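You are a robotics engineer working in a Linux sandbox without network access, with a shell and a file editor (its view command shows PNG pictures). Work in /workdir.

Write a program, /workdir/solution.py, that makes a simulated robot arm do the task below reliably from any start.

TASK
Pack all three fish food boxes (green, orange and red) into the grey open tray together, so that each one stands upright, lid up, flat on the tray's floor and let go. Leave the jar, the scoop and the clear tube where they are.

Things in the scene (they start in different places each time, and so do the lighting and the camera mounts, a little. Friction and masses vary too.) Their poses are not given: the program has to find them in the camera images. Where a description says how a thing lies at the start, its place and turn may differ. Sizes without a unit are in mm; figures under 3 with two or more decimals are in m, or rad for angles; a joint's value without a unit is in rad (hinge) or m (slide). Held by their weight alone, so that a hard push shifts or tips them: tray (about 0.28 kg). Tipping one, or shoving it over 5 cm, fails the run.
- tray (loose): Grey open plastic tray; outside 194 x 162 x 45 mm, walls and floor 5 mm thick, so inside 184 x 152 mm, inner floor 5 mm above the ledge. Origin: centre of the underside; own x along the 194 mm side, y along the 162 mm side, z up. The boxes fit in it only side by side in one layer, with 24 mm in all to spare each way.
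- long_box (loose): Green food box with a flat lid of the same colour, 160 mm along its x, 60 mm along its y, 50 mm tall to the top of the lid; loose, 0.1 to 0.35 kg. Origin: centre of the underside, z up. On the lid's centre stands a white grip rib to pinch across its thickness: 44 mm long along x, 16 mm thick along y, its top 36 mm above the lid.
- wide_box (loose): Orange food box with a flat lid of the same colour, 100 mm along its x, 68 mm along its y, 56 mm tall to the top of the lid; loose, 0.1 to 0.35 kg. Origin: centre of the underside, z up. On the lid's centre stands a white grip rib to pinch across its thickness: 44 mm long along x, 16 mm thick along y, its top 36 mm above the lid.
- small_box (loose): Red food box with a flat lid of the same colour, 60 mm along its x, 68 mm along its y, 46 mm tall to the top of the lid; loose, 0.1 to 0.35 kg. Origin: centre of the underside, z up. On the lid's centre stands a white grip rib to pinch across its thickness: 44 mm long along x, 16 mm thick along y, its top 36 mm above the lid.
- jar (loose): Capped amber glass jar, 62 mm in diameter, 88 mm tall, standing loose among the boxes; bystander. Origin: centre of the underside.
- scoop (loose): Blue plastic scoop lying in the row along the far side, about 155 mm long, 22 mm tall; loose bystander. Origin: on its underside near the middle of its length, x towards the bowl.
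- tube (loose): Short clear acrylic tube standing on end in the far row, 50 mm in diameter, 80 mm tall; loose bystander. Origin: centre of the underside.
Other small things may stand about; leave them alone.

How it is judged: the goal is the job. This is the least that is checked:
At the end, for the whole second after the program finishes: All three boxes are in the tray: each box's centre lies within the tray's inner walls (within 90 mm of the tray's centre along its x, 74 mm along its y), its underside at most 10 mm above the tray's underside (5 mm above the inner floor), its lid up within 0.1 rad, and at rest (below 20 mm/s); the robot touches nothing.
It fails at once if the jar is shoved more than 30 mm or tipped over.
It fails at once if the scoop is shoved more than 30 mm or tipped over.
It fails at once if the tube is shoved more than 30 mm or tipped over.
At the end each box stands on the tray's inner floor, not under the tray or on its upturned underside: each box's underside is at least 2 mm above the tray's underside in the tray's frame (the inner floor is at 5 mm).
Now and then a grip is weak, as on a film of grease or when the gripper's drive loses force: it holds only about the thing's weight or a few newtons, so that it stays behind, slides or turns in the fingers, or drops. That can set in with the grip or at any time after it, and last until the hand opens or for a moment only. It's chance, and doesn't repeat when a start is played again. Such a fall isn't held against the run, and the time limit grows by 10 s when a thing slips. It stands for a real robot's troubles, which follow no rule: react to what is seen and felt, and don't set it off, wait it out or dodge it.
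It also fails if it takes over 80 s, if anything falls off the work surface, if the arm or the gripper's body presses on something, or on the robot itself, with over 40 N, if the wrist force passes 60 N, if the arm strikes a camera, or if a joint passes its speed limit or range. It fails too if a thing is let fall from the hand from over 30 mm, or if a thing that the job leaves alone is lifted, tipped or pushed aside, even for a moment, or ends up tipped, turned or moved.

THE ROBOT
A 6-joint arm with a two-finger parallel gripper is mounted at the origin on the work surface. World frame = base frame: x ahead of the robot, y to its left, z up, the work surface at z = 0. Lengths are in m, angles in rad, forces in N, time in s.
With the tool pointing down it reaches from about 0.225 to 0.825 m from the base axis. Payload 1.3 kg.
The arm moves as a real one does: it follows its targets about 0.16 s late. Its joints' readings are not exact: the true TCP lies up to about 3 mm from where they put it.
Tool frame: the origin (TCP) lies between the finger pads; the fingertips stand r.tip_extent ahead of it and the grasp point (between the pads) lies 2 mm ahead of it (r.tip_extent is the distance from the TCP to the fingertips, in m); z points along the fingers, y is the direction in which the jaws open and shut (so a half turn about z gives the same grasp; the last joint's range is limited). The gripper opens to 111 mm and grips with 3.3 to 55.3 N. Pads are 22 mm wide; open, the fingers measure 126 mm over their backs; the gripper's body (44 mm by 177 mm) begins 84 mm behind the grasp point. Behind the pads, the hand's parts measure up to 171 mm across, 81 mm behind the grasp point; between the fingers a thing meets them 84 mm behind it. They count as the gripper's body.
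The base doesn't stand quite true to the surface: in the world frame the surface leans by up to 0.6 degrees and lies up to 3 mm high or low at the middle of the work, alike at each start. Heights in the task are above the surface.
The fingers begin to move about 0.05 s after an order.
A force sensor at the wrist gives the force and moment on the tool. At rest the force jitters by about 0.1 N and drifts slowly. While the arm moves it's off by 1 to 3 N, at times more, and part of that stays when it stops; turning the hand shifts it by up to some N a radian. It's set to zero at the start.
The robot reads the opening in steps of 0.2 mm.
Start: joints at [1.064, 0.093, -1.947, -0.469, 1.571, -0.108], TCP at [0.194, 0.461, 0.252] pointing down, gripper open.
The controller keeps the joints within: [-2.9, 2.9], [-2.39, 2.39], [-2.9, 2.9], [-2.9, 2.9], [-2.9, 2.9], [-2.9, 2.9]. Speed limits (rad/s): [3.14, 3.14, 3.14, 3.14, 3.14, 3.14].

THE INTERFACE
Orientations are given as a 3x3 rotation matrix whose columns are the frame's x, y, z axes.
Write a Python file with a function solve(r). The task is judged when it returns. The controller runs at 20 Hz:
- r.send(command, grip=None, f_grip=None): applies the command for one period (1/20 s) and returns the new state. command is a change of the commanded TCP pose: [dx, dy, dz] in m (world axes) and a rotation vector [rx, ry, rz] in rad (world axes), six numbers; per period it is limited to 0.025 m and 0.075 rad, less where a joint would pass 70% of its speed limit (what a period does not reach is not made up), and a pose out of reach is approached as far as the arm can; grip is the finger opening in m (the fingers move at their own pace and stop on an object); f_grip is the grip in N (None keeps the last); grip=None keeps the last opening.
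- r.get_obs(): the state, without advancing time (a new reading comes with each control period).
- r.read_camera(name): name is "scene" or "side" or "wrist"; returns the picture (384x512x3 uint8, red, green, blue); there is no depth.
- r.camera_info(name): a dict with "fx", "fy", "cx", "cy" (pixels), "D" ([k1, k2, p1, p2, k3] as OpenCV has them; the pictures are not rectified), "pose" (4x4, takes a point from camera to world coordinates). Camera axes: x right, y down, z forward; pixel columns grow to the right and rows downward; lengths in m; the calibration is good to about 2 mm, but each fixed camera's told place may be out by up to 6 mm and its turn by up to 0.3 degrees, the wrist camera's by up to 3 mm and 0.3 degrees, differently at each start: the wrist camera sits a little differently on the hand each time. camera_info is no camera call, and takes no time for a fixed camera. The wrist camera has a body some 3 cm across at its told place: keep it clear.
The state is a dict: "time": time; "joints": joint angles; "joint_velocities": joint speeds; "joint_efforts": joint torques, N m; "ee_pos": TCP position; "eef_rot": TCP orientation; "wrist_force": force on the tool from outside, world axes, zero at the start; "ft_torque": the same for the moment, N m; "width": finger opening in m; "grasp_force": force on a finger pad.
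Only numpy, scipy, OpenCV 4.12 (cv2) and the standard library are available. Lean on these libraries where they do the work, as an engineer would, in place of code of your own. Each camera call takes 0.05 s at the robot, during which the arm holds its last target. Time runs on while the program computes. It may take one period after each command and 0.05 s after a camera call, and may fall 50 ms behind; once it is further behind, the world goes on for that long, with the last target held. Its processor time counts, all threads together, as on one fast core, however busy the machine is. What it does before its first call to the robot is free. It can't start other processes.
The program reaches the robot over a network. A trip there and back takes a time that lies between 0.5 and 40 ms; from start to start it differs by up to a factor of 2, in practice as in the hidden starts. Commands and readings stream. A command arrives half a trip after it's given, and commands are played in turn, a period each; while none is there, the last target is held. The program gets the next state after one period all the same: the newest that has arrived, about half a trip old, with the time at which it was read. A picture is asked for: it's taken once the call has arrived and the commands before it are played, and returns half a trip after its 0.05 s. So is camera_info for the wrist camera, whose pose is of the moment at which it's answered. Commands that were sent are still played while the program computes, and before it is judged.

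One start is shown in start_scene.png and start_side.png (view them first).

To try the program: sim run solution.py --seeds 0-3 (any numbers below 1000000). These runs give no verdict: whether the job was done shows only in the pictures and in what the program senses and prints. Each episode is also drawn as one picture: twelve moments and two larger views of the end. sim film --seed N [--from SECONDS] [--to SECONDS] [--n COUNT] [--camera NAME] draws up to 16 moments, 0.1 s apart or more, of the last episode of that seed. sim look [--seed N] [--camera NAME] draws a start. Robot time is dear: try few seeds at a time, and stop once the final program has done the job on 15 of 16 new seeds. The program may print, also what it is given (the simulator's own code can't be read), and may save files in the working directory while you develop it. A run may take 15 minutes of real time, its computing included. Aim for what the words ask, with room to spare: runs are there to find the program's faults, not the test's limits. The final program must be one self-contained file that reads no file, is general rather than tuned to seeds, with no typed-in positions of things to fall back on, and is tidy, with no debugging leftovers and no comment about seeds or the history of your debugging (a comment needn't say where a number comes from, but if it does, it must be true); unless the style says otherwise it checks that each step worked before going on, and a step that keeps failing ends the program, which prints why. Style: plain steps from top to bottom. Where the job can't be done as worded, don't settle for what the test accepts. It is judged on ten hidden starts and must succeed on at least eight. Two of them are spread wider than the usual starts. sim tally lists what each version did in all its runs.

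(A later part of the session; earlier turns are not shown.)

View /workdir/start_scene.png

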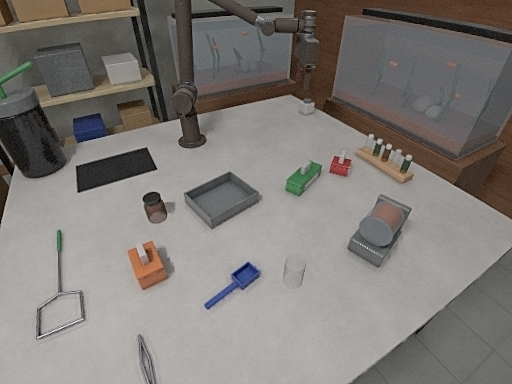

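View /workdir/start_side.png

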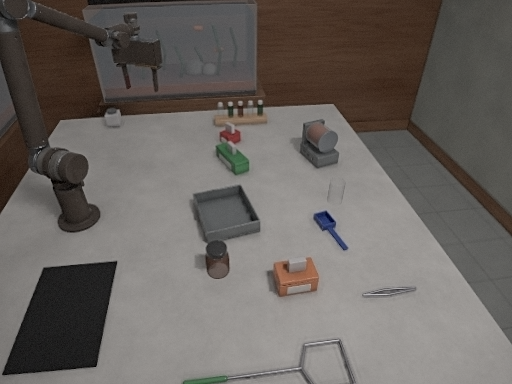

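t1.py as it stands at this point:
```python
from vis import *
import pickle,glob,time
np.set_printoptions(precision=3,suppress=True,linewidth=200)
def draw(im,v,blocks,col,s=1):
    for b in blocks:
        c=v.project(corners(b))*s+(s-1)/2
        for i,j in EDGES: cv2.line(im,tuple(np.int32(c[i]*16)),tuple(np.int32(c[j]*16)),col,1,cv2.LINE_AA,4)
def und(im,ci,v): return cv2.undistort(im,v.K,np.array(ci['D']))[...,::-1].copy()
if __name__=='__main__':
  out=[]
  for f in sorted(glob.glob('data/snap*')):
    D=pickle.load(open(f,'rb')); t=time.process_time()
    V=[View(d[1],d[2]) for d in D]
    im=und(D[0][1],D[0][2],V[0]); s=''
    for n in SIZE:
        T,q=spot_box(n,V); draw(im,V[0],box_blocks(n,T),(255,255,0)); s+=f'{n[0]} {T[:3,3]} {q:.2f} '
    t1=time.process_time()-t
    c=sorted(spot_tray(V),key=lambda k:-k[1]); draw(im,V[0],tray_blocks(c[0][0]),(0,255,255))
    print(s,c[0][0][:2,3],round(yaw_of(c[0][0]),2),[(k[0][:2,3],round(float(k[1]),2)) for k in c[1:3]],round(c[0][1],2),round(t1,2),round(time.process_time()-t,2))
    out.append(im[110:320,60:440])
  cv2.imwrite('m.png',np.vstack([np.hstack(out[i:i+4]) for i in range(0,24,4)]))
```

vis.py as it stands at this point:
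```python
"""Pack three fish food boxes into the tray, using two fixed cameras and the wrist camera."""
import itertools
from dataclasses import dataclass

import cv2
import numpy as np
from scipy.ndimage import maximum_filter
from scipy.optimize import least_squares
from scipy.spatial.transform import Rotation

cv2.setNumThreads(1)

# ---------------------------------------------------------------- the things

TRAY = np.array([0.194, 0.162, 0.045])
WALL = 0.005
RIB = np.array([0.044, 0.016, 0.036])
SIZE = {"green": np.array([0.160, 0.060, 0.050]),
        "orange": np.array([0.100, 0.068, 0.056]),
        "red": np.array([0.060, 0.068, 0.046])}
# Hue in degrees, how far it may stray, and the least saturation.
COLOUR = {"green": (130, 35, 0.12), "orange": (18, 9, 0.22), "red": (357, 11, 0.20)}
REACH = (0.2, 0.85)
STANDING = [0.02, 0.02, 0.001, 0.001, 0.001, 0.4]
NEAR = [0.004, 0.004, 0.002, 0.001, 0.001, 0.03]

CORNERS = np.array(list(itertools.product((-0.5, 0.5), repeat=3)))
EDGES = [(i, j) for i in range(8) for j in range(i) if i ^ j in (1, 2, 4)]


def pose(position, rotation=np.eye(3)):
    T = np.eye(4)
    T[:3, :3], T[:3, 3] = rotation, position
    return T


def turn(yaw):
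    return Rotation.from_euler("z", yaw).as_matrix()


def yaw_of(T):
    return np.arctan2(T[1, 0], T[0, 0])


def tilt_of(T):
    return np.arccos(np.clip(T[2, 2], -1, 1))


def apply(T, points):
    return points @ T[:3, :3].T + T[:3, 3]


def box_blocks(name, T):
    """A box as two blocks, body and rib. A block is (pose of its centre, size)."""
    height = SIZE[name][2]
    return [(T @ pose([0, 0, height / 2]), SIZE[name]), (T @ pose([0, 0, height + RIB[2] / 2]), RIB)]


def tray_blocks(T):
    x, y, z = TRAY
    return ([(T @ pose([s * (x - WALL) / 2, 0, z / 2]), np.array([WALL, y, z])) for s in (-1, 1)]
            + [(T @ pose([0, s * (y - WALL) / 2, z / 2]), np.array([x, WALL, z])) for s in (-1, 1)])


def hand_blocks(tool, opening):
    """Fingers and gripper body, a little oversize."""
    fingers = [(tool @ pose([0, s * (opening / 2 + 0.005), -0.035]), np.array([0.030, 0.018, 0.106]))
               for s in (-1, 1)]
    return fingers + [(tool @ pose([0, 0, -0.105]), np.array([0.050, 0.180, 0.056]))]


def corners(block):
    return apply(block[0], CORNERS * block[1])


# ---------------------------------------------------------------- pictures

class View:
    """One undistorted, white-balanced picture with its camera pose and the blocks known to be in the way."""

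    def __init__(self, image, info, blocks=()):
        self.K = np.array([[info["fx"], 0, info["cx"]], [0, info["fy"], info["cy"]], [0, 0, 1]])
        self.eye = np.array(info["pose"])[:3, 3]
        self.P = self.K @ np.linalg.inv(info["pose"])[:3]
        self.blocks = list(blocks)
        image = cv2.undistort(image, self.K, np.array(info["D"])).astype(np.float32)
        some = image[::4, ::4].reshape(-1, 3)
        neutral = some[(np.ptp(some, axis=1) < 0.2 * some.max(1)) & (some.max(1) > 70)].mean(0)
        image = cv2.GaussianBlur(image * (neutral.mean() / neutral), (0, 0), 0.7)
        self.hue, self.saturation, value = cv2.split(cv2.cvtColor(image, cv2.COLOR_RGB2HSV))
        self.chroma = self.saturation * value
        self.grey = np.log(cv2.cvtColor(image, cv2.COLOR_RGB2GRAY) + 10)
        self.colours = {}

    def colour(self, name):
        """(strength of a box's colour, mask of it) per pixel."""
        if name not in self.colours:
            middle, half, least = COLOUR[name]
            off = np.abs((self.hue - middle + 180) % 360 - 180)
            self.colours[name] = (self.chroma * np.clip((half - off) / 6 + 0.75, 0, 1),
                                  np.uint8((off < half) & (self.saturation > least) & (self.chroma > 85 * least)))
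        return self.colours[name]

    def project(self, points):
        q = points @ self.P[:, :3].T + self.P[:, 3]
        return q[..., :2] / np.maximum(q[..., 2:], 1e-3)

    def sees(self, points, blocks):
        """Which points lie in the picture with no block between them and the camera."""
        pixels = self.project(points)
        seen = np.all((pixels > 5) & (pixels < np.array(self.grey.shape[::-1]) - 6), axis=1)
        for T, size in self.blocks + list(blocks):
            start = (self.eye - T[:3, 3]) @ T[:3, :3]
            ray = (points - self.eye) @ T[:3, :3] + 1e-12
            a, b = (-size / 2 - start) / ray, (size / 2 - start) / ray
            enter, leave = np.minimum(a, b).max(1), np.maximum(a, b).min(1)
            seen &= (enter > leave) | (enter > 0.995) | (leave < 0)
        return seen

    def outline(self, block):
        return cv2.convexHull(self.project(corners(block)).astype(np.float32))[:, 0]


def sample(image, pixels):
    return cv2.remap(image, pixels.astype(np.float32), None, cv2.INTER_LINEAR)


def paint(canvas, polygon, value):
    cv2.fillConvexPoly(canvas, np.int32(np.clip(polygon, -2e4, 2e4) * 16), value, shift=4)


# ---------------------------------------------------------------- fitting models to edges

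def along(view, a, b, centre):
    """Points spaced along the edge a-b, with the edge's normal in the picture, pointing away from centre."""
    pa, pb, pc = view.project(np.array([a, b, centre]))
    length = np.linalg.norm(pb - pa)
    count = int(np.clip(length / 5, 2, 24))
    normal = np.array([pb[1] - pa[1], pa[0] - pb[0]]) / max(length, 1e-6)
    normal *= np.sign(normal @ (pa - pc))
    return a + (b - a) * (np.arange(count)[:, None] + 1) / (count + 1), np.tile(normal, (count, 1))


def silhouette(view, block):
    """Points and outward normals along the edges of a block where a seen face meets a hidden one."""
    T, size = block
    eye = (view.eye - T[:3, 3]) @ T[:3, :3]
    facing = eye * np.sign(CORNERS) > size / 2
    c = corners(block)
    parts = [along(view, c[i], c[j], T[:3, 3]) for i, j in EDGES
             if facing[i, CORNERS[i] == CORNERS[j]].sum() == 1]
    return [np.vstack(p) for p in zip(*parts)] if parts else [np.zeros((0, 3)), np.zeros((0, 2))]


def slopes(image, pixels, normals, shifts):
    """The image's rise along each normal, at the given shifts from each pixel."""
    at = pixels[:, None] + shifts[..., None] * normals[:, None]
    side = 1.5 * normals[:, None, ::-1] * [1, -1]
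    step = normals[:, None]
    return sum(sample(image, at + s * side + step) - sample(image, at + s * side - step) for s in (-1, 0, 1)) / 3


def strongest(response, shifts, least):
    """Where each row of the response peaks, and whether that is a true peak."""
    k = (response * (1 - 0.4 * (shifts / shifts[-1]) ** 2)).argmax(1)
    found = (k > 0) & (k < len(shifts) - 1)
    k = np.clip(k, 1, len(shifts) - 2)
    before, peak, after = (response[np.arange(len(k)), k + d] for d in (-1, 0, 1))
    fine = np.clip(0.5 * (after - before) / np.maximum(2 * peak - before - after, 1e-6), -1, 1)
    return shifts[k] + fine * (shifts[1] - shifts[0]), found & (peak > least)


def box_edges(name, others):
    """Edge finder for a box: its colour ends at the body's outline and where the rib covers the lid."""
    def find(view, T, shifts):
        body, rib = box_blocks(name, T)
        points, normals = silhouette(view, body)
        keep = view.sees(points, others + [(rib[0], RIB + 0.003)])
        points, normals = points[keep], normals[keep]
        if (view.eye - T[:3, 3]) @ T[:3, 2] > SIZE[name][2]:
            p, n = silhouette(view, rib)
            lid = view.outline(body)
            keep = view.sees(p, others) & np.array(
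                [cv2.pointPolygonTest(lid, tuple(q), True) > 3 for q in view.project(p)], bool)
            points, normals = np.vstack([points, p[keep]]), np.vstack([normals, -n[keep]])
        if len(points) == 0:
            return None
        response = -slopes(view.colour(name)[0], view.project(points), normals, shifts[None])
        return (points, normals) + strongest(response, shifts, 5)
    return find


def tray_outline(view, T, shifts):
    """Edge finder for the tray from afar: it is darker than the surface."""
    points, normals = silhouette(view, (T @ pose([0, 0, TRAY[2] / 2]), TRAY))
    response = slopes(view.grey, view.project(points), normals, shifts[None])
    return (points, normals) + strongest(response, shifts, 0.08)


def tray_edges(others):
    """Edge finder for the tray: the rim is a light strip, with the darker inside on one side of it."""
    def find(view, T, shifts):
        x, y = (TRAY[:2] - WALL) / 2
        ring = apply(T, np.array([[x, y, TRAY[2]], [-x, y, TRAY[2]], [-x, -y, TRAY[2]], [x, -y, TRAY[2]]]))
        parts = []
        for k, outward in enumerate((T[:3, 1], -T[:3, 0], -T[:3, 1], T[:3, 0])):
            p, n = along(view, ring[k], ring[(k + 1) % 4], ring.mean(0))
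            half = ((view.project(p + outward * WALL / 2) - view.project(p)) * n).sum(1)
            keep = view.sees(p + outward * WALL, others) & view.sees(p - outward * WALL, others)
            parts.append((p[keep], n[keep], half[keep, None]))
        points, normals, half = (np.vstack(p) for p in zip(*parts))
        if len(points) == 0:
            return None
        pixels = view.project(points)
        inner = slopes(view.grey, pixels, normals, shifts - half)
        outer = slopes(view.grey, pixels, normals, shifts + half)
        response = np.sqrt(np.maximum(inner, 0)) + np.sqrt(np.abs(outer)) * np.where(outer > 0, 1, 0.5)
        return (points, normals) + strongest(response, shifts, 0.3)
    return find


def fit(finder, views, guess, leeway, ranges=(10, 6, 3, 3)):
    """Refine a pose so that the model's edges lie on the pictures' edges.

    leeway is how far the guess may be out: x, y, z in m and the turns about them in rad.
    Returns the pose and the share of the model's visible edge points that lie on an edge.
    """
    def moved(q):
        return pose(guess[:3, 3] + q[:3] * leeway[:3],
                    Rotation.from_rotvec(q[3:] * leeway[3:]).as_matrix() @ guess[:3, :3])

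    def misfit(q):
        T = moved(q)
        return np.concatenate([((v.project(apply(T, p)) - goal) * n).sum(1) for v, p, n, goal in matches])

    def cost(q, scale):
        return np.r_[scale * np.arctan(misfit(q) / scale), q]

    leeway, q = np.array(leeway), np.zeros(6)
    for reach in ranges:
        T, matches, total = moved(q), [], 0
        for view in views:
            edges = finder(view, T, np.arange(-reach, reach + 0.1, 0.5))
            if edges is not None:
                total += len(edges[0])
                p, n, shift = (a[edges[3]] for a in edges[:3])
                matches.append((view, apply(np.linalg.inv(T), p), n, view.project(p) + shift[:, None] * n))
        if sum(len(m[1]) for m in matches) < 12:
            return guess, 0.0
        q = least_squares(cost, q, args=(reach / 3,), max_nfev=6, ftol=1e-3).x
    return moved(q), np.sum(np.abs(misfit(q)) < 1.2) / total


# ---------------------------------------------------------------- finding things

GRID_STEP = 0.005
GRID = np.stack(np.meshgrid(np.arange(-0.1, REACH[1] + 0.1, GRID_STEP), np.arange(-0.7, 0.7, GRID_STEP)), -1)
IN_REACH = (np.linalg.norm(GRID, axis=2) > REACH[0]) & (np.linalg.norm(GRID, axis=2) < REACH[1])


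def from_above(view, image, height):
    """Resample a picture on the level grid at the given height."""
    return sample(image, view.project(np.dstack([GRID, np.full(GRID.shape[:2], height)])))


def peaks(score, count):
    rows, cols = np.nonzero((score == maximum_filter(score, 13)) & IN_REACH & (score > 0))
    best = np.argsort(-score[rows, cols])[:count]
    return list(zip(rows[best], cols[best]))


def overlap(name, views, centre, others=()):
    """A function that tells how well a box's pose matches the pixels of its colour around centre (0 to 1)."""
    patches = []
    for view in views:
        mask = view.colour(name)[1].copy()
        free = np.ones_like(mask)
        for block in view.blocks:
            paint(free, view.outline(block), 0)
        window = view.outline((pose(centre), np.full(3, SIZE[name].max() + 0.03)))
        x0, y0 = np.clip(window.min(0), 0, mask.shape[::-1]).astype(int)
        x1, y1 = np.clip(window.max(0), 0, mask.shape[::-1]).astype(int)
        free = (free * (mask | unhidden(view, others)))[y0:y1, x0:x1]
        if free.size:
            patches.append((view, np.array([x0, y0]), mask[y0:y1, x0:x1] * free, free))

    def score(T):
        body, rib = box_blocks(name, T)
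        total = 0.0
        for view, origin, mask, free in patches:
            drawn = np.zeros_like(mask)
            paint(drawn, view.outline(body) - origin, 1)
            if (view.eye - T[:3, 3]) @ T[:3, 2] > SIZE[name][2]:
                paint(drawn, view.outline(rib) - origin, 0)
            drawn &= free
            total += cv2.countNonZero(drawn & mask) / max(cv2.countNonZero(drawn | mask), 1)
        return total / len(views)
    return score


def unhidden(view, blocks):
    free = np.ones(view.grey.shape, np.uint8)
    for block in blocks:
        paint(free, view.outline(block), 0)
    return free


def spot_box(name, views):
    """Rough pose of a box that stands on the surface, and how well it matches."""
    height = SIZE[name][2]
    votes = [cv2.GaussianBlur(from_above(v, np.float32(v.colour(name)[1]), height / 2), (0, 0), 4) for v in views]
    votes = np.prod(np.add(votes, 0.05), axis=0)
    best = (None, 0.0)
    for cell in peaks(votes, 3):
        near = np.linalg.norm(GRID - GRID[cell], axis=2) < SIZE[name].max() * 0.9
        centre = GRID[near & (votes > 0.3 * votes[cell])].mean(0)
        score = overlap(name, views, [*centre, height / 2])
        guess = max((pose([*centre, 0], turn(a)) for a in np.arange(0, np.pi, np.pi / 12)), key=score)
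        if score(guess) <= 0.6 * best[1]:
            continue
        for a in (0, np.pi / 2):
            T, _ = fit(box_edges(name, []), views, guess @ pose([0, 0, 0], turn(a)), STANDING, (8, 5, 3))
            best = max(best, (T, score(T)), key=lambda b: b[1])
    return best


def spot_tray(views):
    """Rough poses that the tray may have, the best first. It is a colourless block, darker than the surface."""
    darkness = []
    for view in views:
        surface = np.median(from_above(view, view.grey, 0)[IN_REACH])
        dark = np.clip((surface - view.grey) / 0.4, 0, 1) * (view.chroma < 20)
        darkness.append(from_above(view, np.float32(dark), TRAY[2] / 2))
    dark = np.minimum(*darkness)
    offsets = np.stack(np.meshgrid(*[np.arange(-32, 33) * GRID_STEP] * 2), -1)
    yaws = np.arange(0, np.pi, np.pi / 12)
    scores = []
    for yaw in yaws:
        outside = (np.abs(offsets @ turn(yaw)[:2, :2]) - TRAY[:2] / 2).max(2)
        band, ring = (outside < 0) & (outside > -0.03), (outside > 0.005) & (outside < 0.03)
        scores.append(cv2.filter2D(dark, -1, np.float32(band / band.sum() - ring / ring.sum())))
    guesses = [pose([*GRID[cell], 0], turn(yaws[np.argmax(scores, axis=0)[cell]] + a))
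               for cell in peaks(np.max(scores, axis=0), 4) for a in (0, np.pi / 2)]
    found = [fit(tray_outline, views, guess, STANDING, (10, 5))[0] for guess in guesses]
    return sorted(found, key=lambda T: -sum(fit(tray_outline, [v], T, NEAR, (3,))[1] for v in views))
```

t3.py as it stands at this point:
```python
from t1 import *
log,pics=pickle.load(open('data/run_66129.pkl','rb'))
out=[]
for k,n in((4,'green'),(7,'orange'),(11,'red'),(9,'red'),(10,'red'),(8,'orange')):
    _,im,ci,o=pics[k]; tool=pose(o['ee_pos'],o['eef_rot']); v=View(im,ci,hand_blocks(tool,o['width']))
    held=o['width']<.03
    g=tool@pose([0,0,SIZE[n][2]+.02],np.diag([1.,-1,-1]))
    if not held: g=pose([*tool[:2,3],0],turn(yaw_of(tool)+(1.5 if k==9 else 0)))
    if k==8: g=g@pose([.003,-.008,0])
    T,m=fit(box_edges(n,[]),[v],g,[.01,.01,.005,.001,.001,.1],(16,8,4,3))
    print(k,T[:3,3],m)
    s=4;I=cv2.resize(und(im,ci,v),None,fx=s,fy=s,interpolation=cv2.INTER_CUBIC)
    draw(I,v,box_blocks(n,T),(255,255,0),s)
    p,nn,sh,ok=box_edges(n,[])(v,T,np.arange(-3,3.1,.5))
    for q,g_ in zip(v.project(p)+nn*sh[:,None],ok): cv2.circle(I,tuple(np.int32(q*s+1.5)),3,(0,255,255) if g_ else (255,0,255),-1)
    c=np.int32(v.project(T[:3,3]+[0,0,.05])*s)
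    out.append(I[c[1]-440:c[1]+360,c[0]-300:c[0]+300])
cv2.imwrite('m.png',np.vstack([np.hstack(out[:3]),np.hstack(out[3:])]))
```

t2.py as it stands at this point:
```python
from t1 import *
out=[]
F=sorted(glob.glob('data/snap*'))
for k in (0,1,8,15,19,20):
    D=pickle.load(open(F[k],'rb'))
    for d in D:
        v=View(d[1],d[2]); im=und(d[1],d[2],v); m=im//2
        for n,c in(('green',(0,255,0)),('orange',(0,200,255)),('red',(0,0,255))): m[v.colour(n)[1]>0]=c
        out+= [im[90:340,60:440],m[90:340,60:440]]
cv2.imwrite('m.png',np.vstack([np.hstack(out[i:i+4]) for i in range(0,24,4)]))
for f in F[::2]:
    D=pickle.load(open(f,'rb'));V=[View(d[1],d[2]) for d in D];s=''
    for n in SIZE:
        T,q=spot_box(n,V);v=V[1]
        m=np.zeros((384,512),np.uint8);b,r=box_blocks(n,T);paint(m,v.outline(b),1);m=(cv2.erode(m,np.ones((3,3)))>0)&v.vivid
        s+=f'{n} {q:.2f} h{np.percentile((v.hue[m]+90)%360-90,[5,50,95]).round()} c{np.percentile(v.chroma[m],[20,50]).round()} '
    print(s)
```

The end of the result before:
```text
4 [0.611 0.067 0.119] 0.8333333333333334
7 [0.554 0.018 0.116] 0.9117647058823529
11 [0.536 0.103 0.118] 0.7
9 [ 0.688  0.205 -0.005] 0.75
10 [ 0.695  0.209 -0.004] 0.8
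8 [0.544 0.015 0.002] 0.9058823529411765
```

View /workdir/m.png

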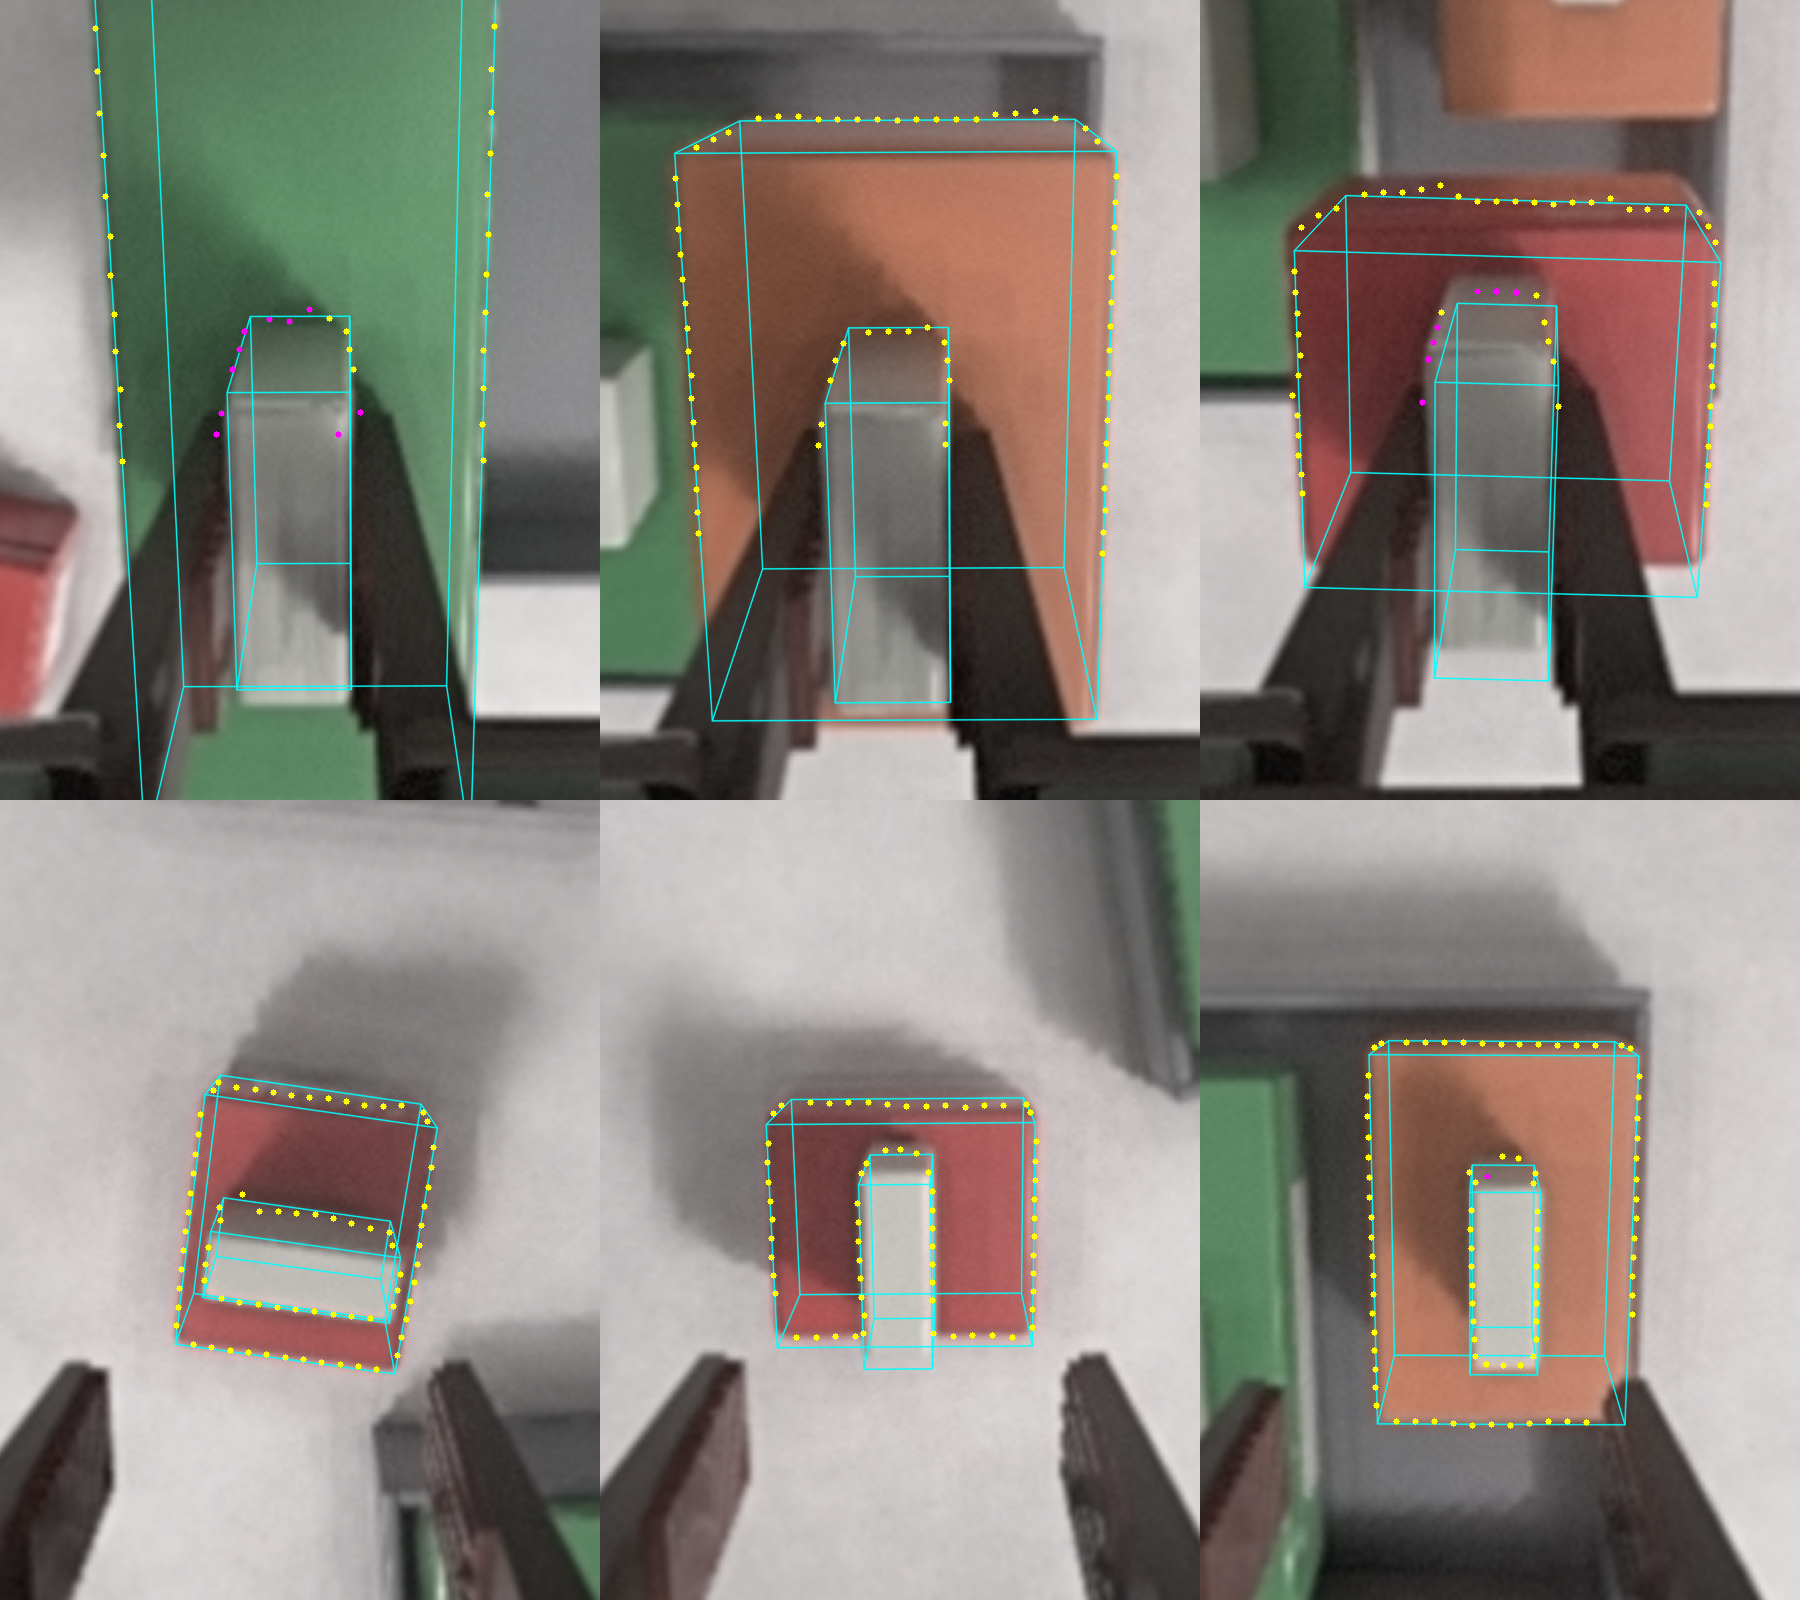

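```bash
cd /workdir; python3 - <<'E'
s=open('vis.py').read()
s=s.replace('def box_edges(name, others):\n    """Edge finder for a box: its','def box_outline(name, others):\n    """Edge finder for a box from any side: its').replace('fit(box_edges(name, [])','fit(box_outline(name, [])')
s=s.replace('''def tray_outline(''','''def box_top(name, others):
    """Edge finder for a box from above: the lid has the strongest colour and the rib's top is the whitest."""
    def find(view, T, shifts):
        body, rib = box_blocks(name, T)
        lid = view.outline(body)
        parts = []
        for block, image, hiding in ((body, view.colour(name)[0], [(rib[0], RIB + 0.004)]), (rib, view.white, [])):
            ring = corners(block)[[1, 3, 7, 5]]
            for k in range(4):
                p, n = along(view, ring[k], ring[(k + 1) % 4], ring.mean(0))
                keep = view.sees(p, others + hiding)
                if block is rib:
                    keep &= [cv2.pointPolygonTest(lid, tuple(q), True) > 3 for q in view.project(p)]
                if keep.any():
                    response = -slopes(image, view.project(p[keep]), n[keep], shifts[None])
                    parts.append((p[keep], n[keep]) + strongest(response, shifts, 4))
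        return [np.concatenate(p) for p in zip(*parts)] if parts else None
    return find


def tray_outline(''')
s=s.replace("        self.colours = {}","        self.white = value - self.chroma\n        self.colours = {}")
s=s.replace("np.array([0.030, 0.018, 0.106])","np.array([0.026, 0.016, 0.102])").replace("opening / 2 + 0.005","opening / 2 + 0.004")
open('vis.py','w').write(s)
s=open('t3.py').read().replace('box_edges','box_top').replace("print(k,T[:3,3],m)","T6,m6=fit(box_top(n,[]),[v],T,[.005,.005,.005,.1,.1,.1],(4,3));print(k,T[:3,3],yaw_of(T)-yaw_of(tool),m,Rotation.from_matrix(T[:3,:3].T@T6[:3,:3]).as_rotvec(),m6)")
open('t3.py','w').write(s)
E
python3 t3.py
```

View /workdir/m.png

```text
4 [0.611 0.067 0.121] 0.0015843701799658216 0.9672131147540983 [-0.003 -0.022  0.001] 1.0
7 [0.554 0.018 0.116] 0.002737855309881576 0.9178082191780822 [-0.014 -0.002 -0.   ] 0.9726027397260274
11 [0.538 0.094 0.118] -0.004978265671687465 0.6901408450704225 [-0.015  0.081 -0.009] 0.821917808219178
9 [ 0.689  0.205 -0.001] 1.4390010059995455 0.8714285714285714 [-0.028 -0.003 -0.002] 1.0
10 [ 0.695  0.206 -0.003] -0.0023594390652015296 0.9508196721311475 [ 0.012 -0.01   0.003] 0.9516129032258065
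8 [0.545 0.012 0.007] 0.0007598351068545117 1.0 [ 0.009  0.003 -0.   ] 1.0
```

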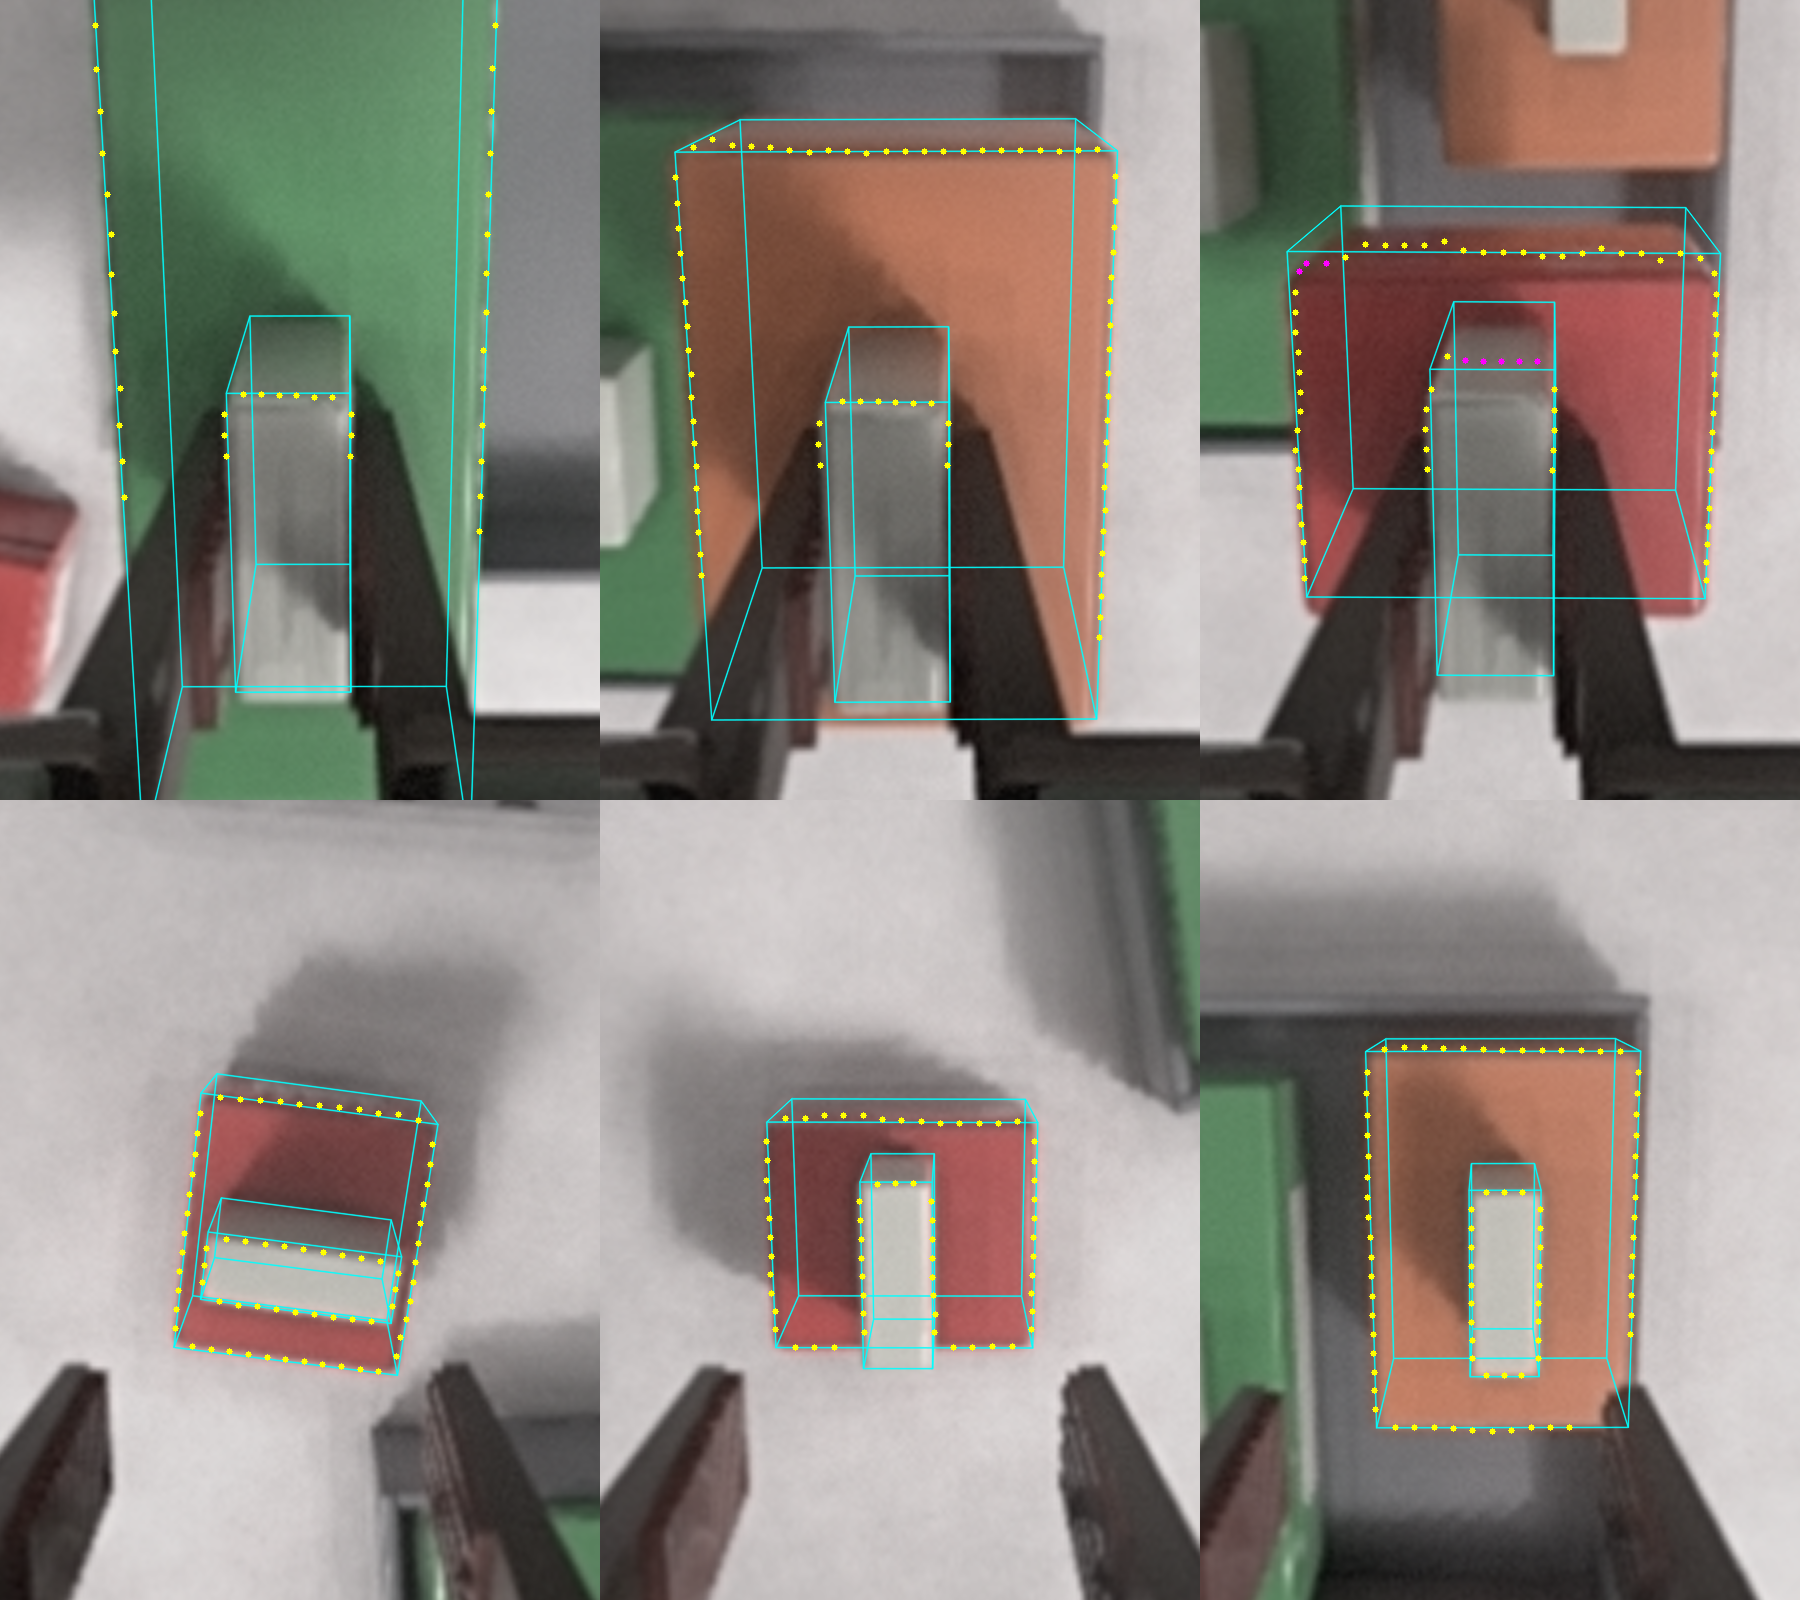

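```bash
cd /workdir; python3 - <<'E'
s=open('vis.py').read()
s=s.replace('''            self.colours[name] = (self.chroma * np.clip((half - off) / 6 + 0.75, 0, 1),''','''            self.colours[name] = (self.chroma * np.maximum(np.cos(np.radians(off)), 0),''')
open('vis.py','w').write(s)
E
python3 t3.py; OMP_NUM_THREADS=1 python3 - <<'E'
from t1 import *
for f in sorted(glob.glob('data/snap*')):
    D=pickle.load(open(f,'rb')); t=time.process_time()
    V=[View(d[1],d[2]) for d in D]; s=''
    for n in SIZE:
        T,q=spot_box(n,V); s+=f'{n[0]} {T[:2,3]} {yaw_of(T)%np.pi:.2f} {q:.2f} '
    c=spot_tray(V); print(s,c[0][:2,3],round(yaw_of(c[0]),2),round(time.process_time()-t,2))
# feeder height
D=pickle.load(open(sorted(glob.glob('data/snap*'))[0],'rb'))
E
```

```bash
cd /workdir; python3 - <<'E'
from t1 import *
log,pics=pickle.load(open('data/run_66129.pkl','rb'))
out=[]
for k in (0,1,9,10):
    _,im,ci,o=pics[k]; v=View(im,ci); I=cv2.resize(und(im,ci,v),None,fx=2,fy=2)
    for z in (0,.05,.1,.15):
        for p in ([.83,.19,z],[.79,.19,z]):
            cv2.circle(I,tuple(np.int32(v.project(np.array(p))*2)),2,(0,255,255),-1)
    out.append(I)
cv2.imwrite('m.png',np.vstack([np.hstack(out[:2]),np.hstack(out[2:])]))
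E
```

View /workdir/m.png

```text
4 [0.611 0.067 0.121] 0.0013389939911170323 0.9672131147540983 [-0.004 -0.021  0.001] 1.0
7 [0.554 0.017 0.117] 0.00039643947324363715 0.9605263157894737 [-0.004  0.01   0.001] 0.9605263157894737
11 [0.537 0.098 0.119] 0.0010413306651972931 0.7246376811594203 [-0.009  0.045 -0.003] 0.8260869565217391
9 [ 0.689  0.205 -0.001] 1.4386594167589282 0.8714285714285714 [-0.029 -0.003 -0.001] 1.0
10 [ 0.695  0.206 -0.003] -0.0026427173017296024 0.9672131147540983 [ 0.011 -0.01   0.002] 0.9516129032258065
8 [0.545 0.012 0.006] -7.274321287109586e-06 1.0 [ 0.009 -0.003  0.   ] 1.0
g [0.448 0.414] 2.73 0.67 o [ 0.452 -0.209] 1.74 0.74 r [ 0.589 -0.365] 1.99 0.71  [ 0.629 -0.054] 1.4 0.55
g [ 0.634 -0.264] 0.48 0.74 o [0.622 0.338] 0.84 0.61 r [ 0.364 -0.216] 0.21 0.54  [ 0.655 -0.01 ] 1.74 0.62
g [0.613 0.274] 2.30 0.73 o [0.399 0.269] 2.24 0.67 r [ 0.386 -0.173] 2.17 0.65  [0.563 0.06 ] 1.33 0.56
g [ 0.553 -0.344] 2.96 0.77 o [0.604 0.329] 0.73 0.63 r [0.418 0.407] 1.60 0.69  [0.473 0.136] 1.47 0.59
g [0.535 0.357] 2.70 0.67 o [ 0.499 -0.337] 0.12 0.76 r [ 0.549 -0.21 ] 2.36 0.71  [0.648 0.051] 1.41 0.58
g [ 0.329 -0.32 ] 2.53 0.75 o [0.413 0.308] 0.31 0.62 r [0.584 0.311] 0.81 0.70  [ 0.478 -0.103] 1.47 0.63
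g [ 0.571 -0.266] 1.84 0.74 o [ 0.493 -0.436] 0.88 0.76 r [0.664 0.195] 1.29 0.69  [ 0.601 -0.035] 1.33 0.61
g [ 0.681 -0.176] 2.83 0.78 o [0.424 0.359] 2.60 0.72 r [0.561 0.436] 1.18 0.65  [0.543 0.134] 1.35 0.61
g [ 0.447 -0.227] 2.97 0.69 o [0.433 0.276] 2.77 0.67 r [ 0.56  -0.351] 1.97 0.71  [ 0.449 -0.057] -1.84 0.52
g [0.363 0.316] 0.68 0.70 o [ 0.557 -0.34 ] 1.32 0.81 r [ 0.575 -0.212] 0.31 0.70  [0.465 0.103] 1.3 0.55
g [ 0.346 -0.287] 0.21 0.77 o [0.538 0.384] 3.00 0.57 r [ 0.58  -0.239] 1.77 0.71  [0.574 0.004] 1.62 0.55
g [0.454 0.335] 1.62 0.68 o [ 0.514 -0.222] 0.80 0.72 r [ 0.462 -0.371] 0.51 0.73  [0.446 0.056] 1.31 0.6
g [0.521 0.223] 3.08 0.66 o [ 0.618 -0.223] 1.91 0.69 r [ 0.433 -0.393] 1.77 0.70  [ 0.518 -0.029] 1.51 0.56
g [ 0.491 -0.366] 1.13 0.69 o [ 0.638 -0.314] 1.29 0.76 r [0.514 0.414] 0.97 0.61  [ 0.663 -0.091] 1.29 0.57
g [ 0.508 -0.207] 1.28 0.77 o [0.468 0.347] 2.51 0.78 r [0.648 0.282] 0.15 0.67  [0.47  0.112] 1.48 0.49
g [ 0.568 -0.41 ] 0.63 0.73 o [0.476 0.309] 0.69 0.63 r [ 0.615 -0.237] 1.75 0.72  [ 0.556 -0.004] 1.75 0.51
g [ 0.383 -0.21 ] 2.88 0.78 o [ 0.594 -0.4  ] 0.09 0.81 r [0.408 0.345] 1.38 0.69  [0.629 0.108] 1.79 0.46
g [ 0.556 -0.307] 0.31 0.79 o [0.531 0.36 ] 2.59 0.75 r [ 0.592 -0.169] 1.70 0.74  [0.679 0.036] 1.33 0.43
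g [0.503 0.387] 1.87 0.67 o [ 0.66  -0.269] 1.64 0.71 r [ 0.563 -0.308] 3.11 0.66  [ 0.585 -0.05 ] 1.67 0.47
g [ 0.376 -0.291] 1.41 0.62 o [0.477 0.261] 0.20 0.57 r [ 0.514 -0.347] 2.78 0.57  [0.715 0.044] -1.79 0.48
g [0.661 0.277] 1.27 0.69 o [ 0.394 -0.383] 2.17 0.72 r [ 0.661 -0.224] 2.98 0.66  [ 0.484 -0.099] 1.34 0.47
g [ 0.531 -0.418] 1.51 0.78 o [ 0.619 -0.256] 2.77 0.76 r [0.577 0.187] 2.33 0.75  [ 0.551 -0.035] 1.58 0.45
g [ 0.456 -0.218] 2.73 0.68 o [0.648 0.26 ] 1.99 0.68 r [0.41  0.208] 1.62 0.64  [ 0.664 -0.007] 1.3 0.46
g [0.477 0.238] 0.36 0.65 o [ 0.373 -0.21 ] 1.35 0.72 r [0.693 0.206] 3.13 0.74  [0.572 0.051] 1.84 0.48
```

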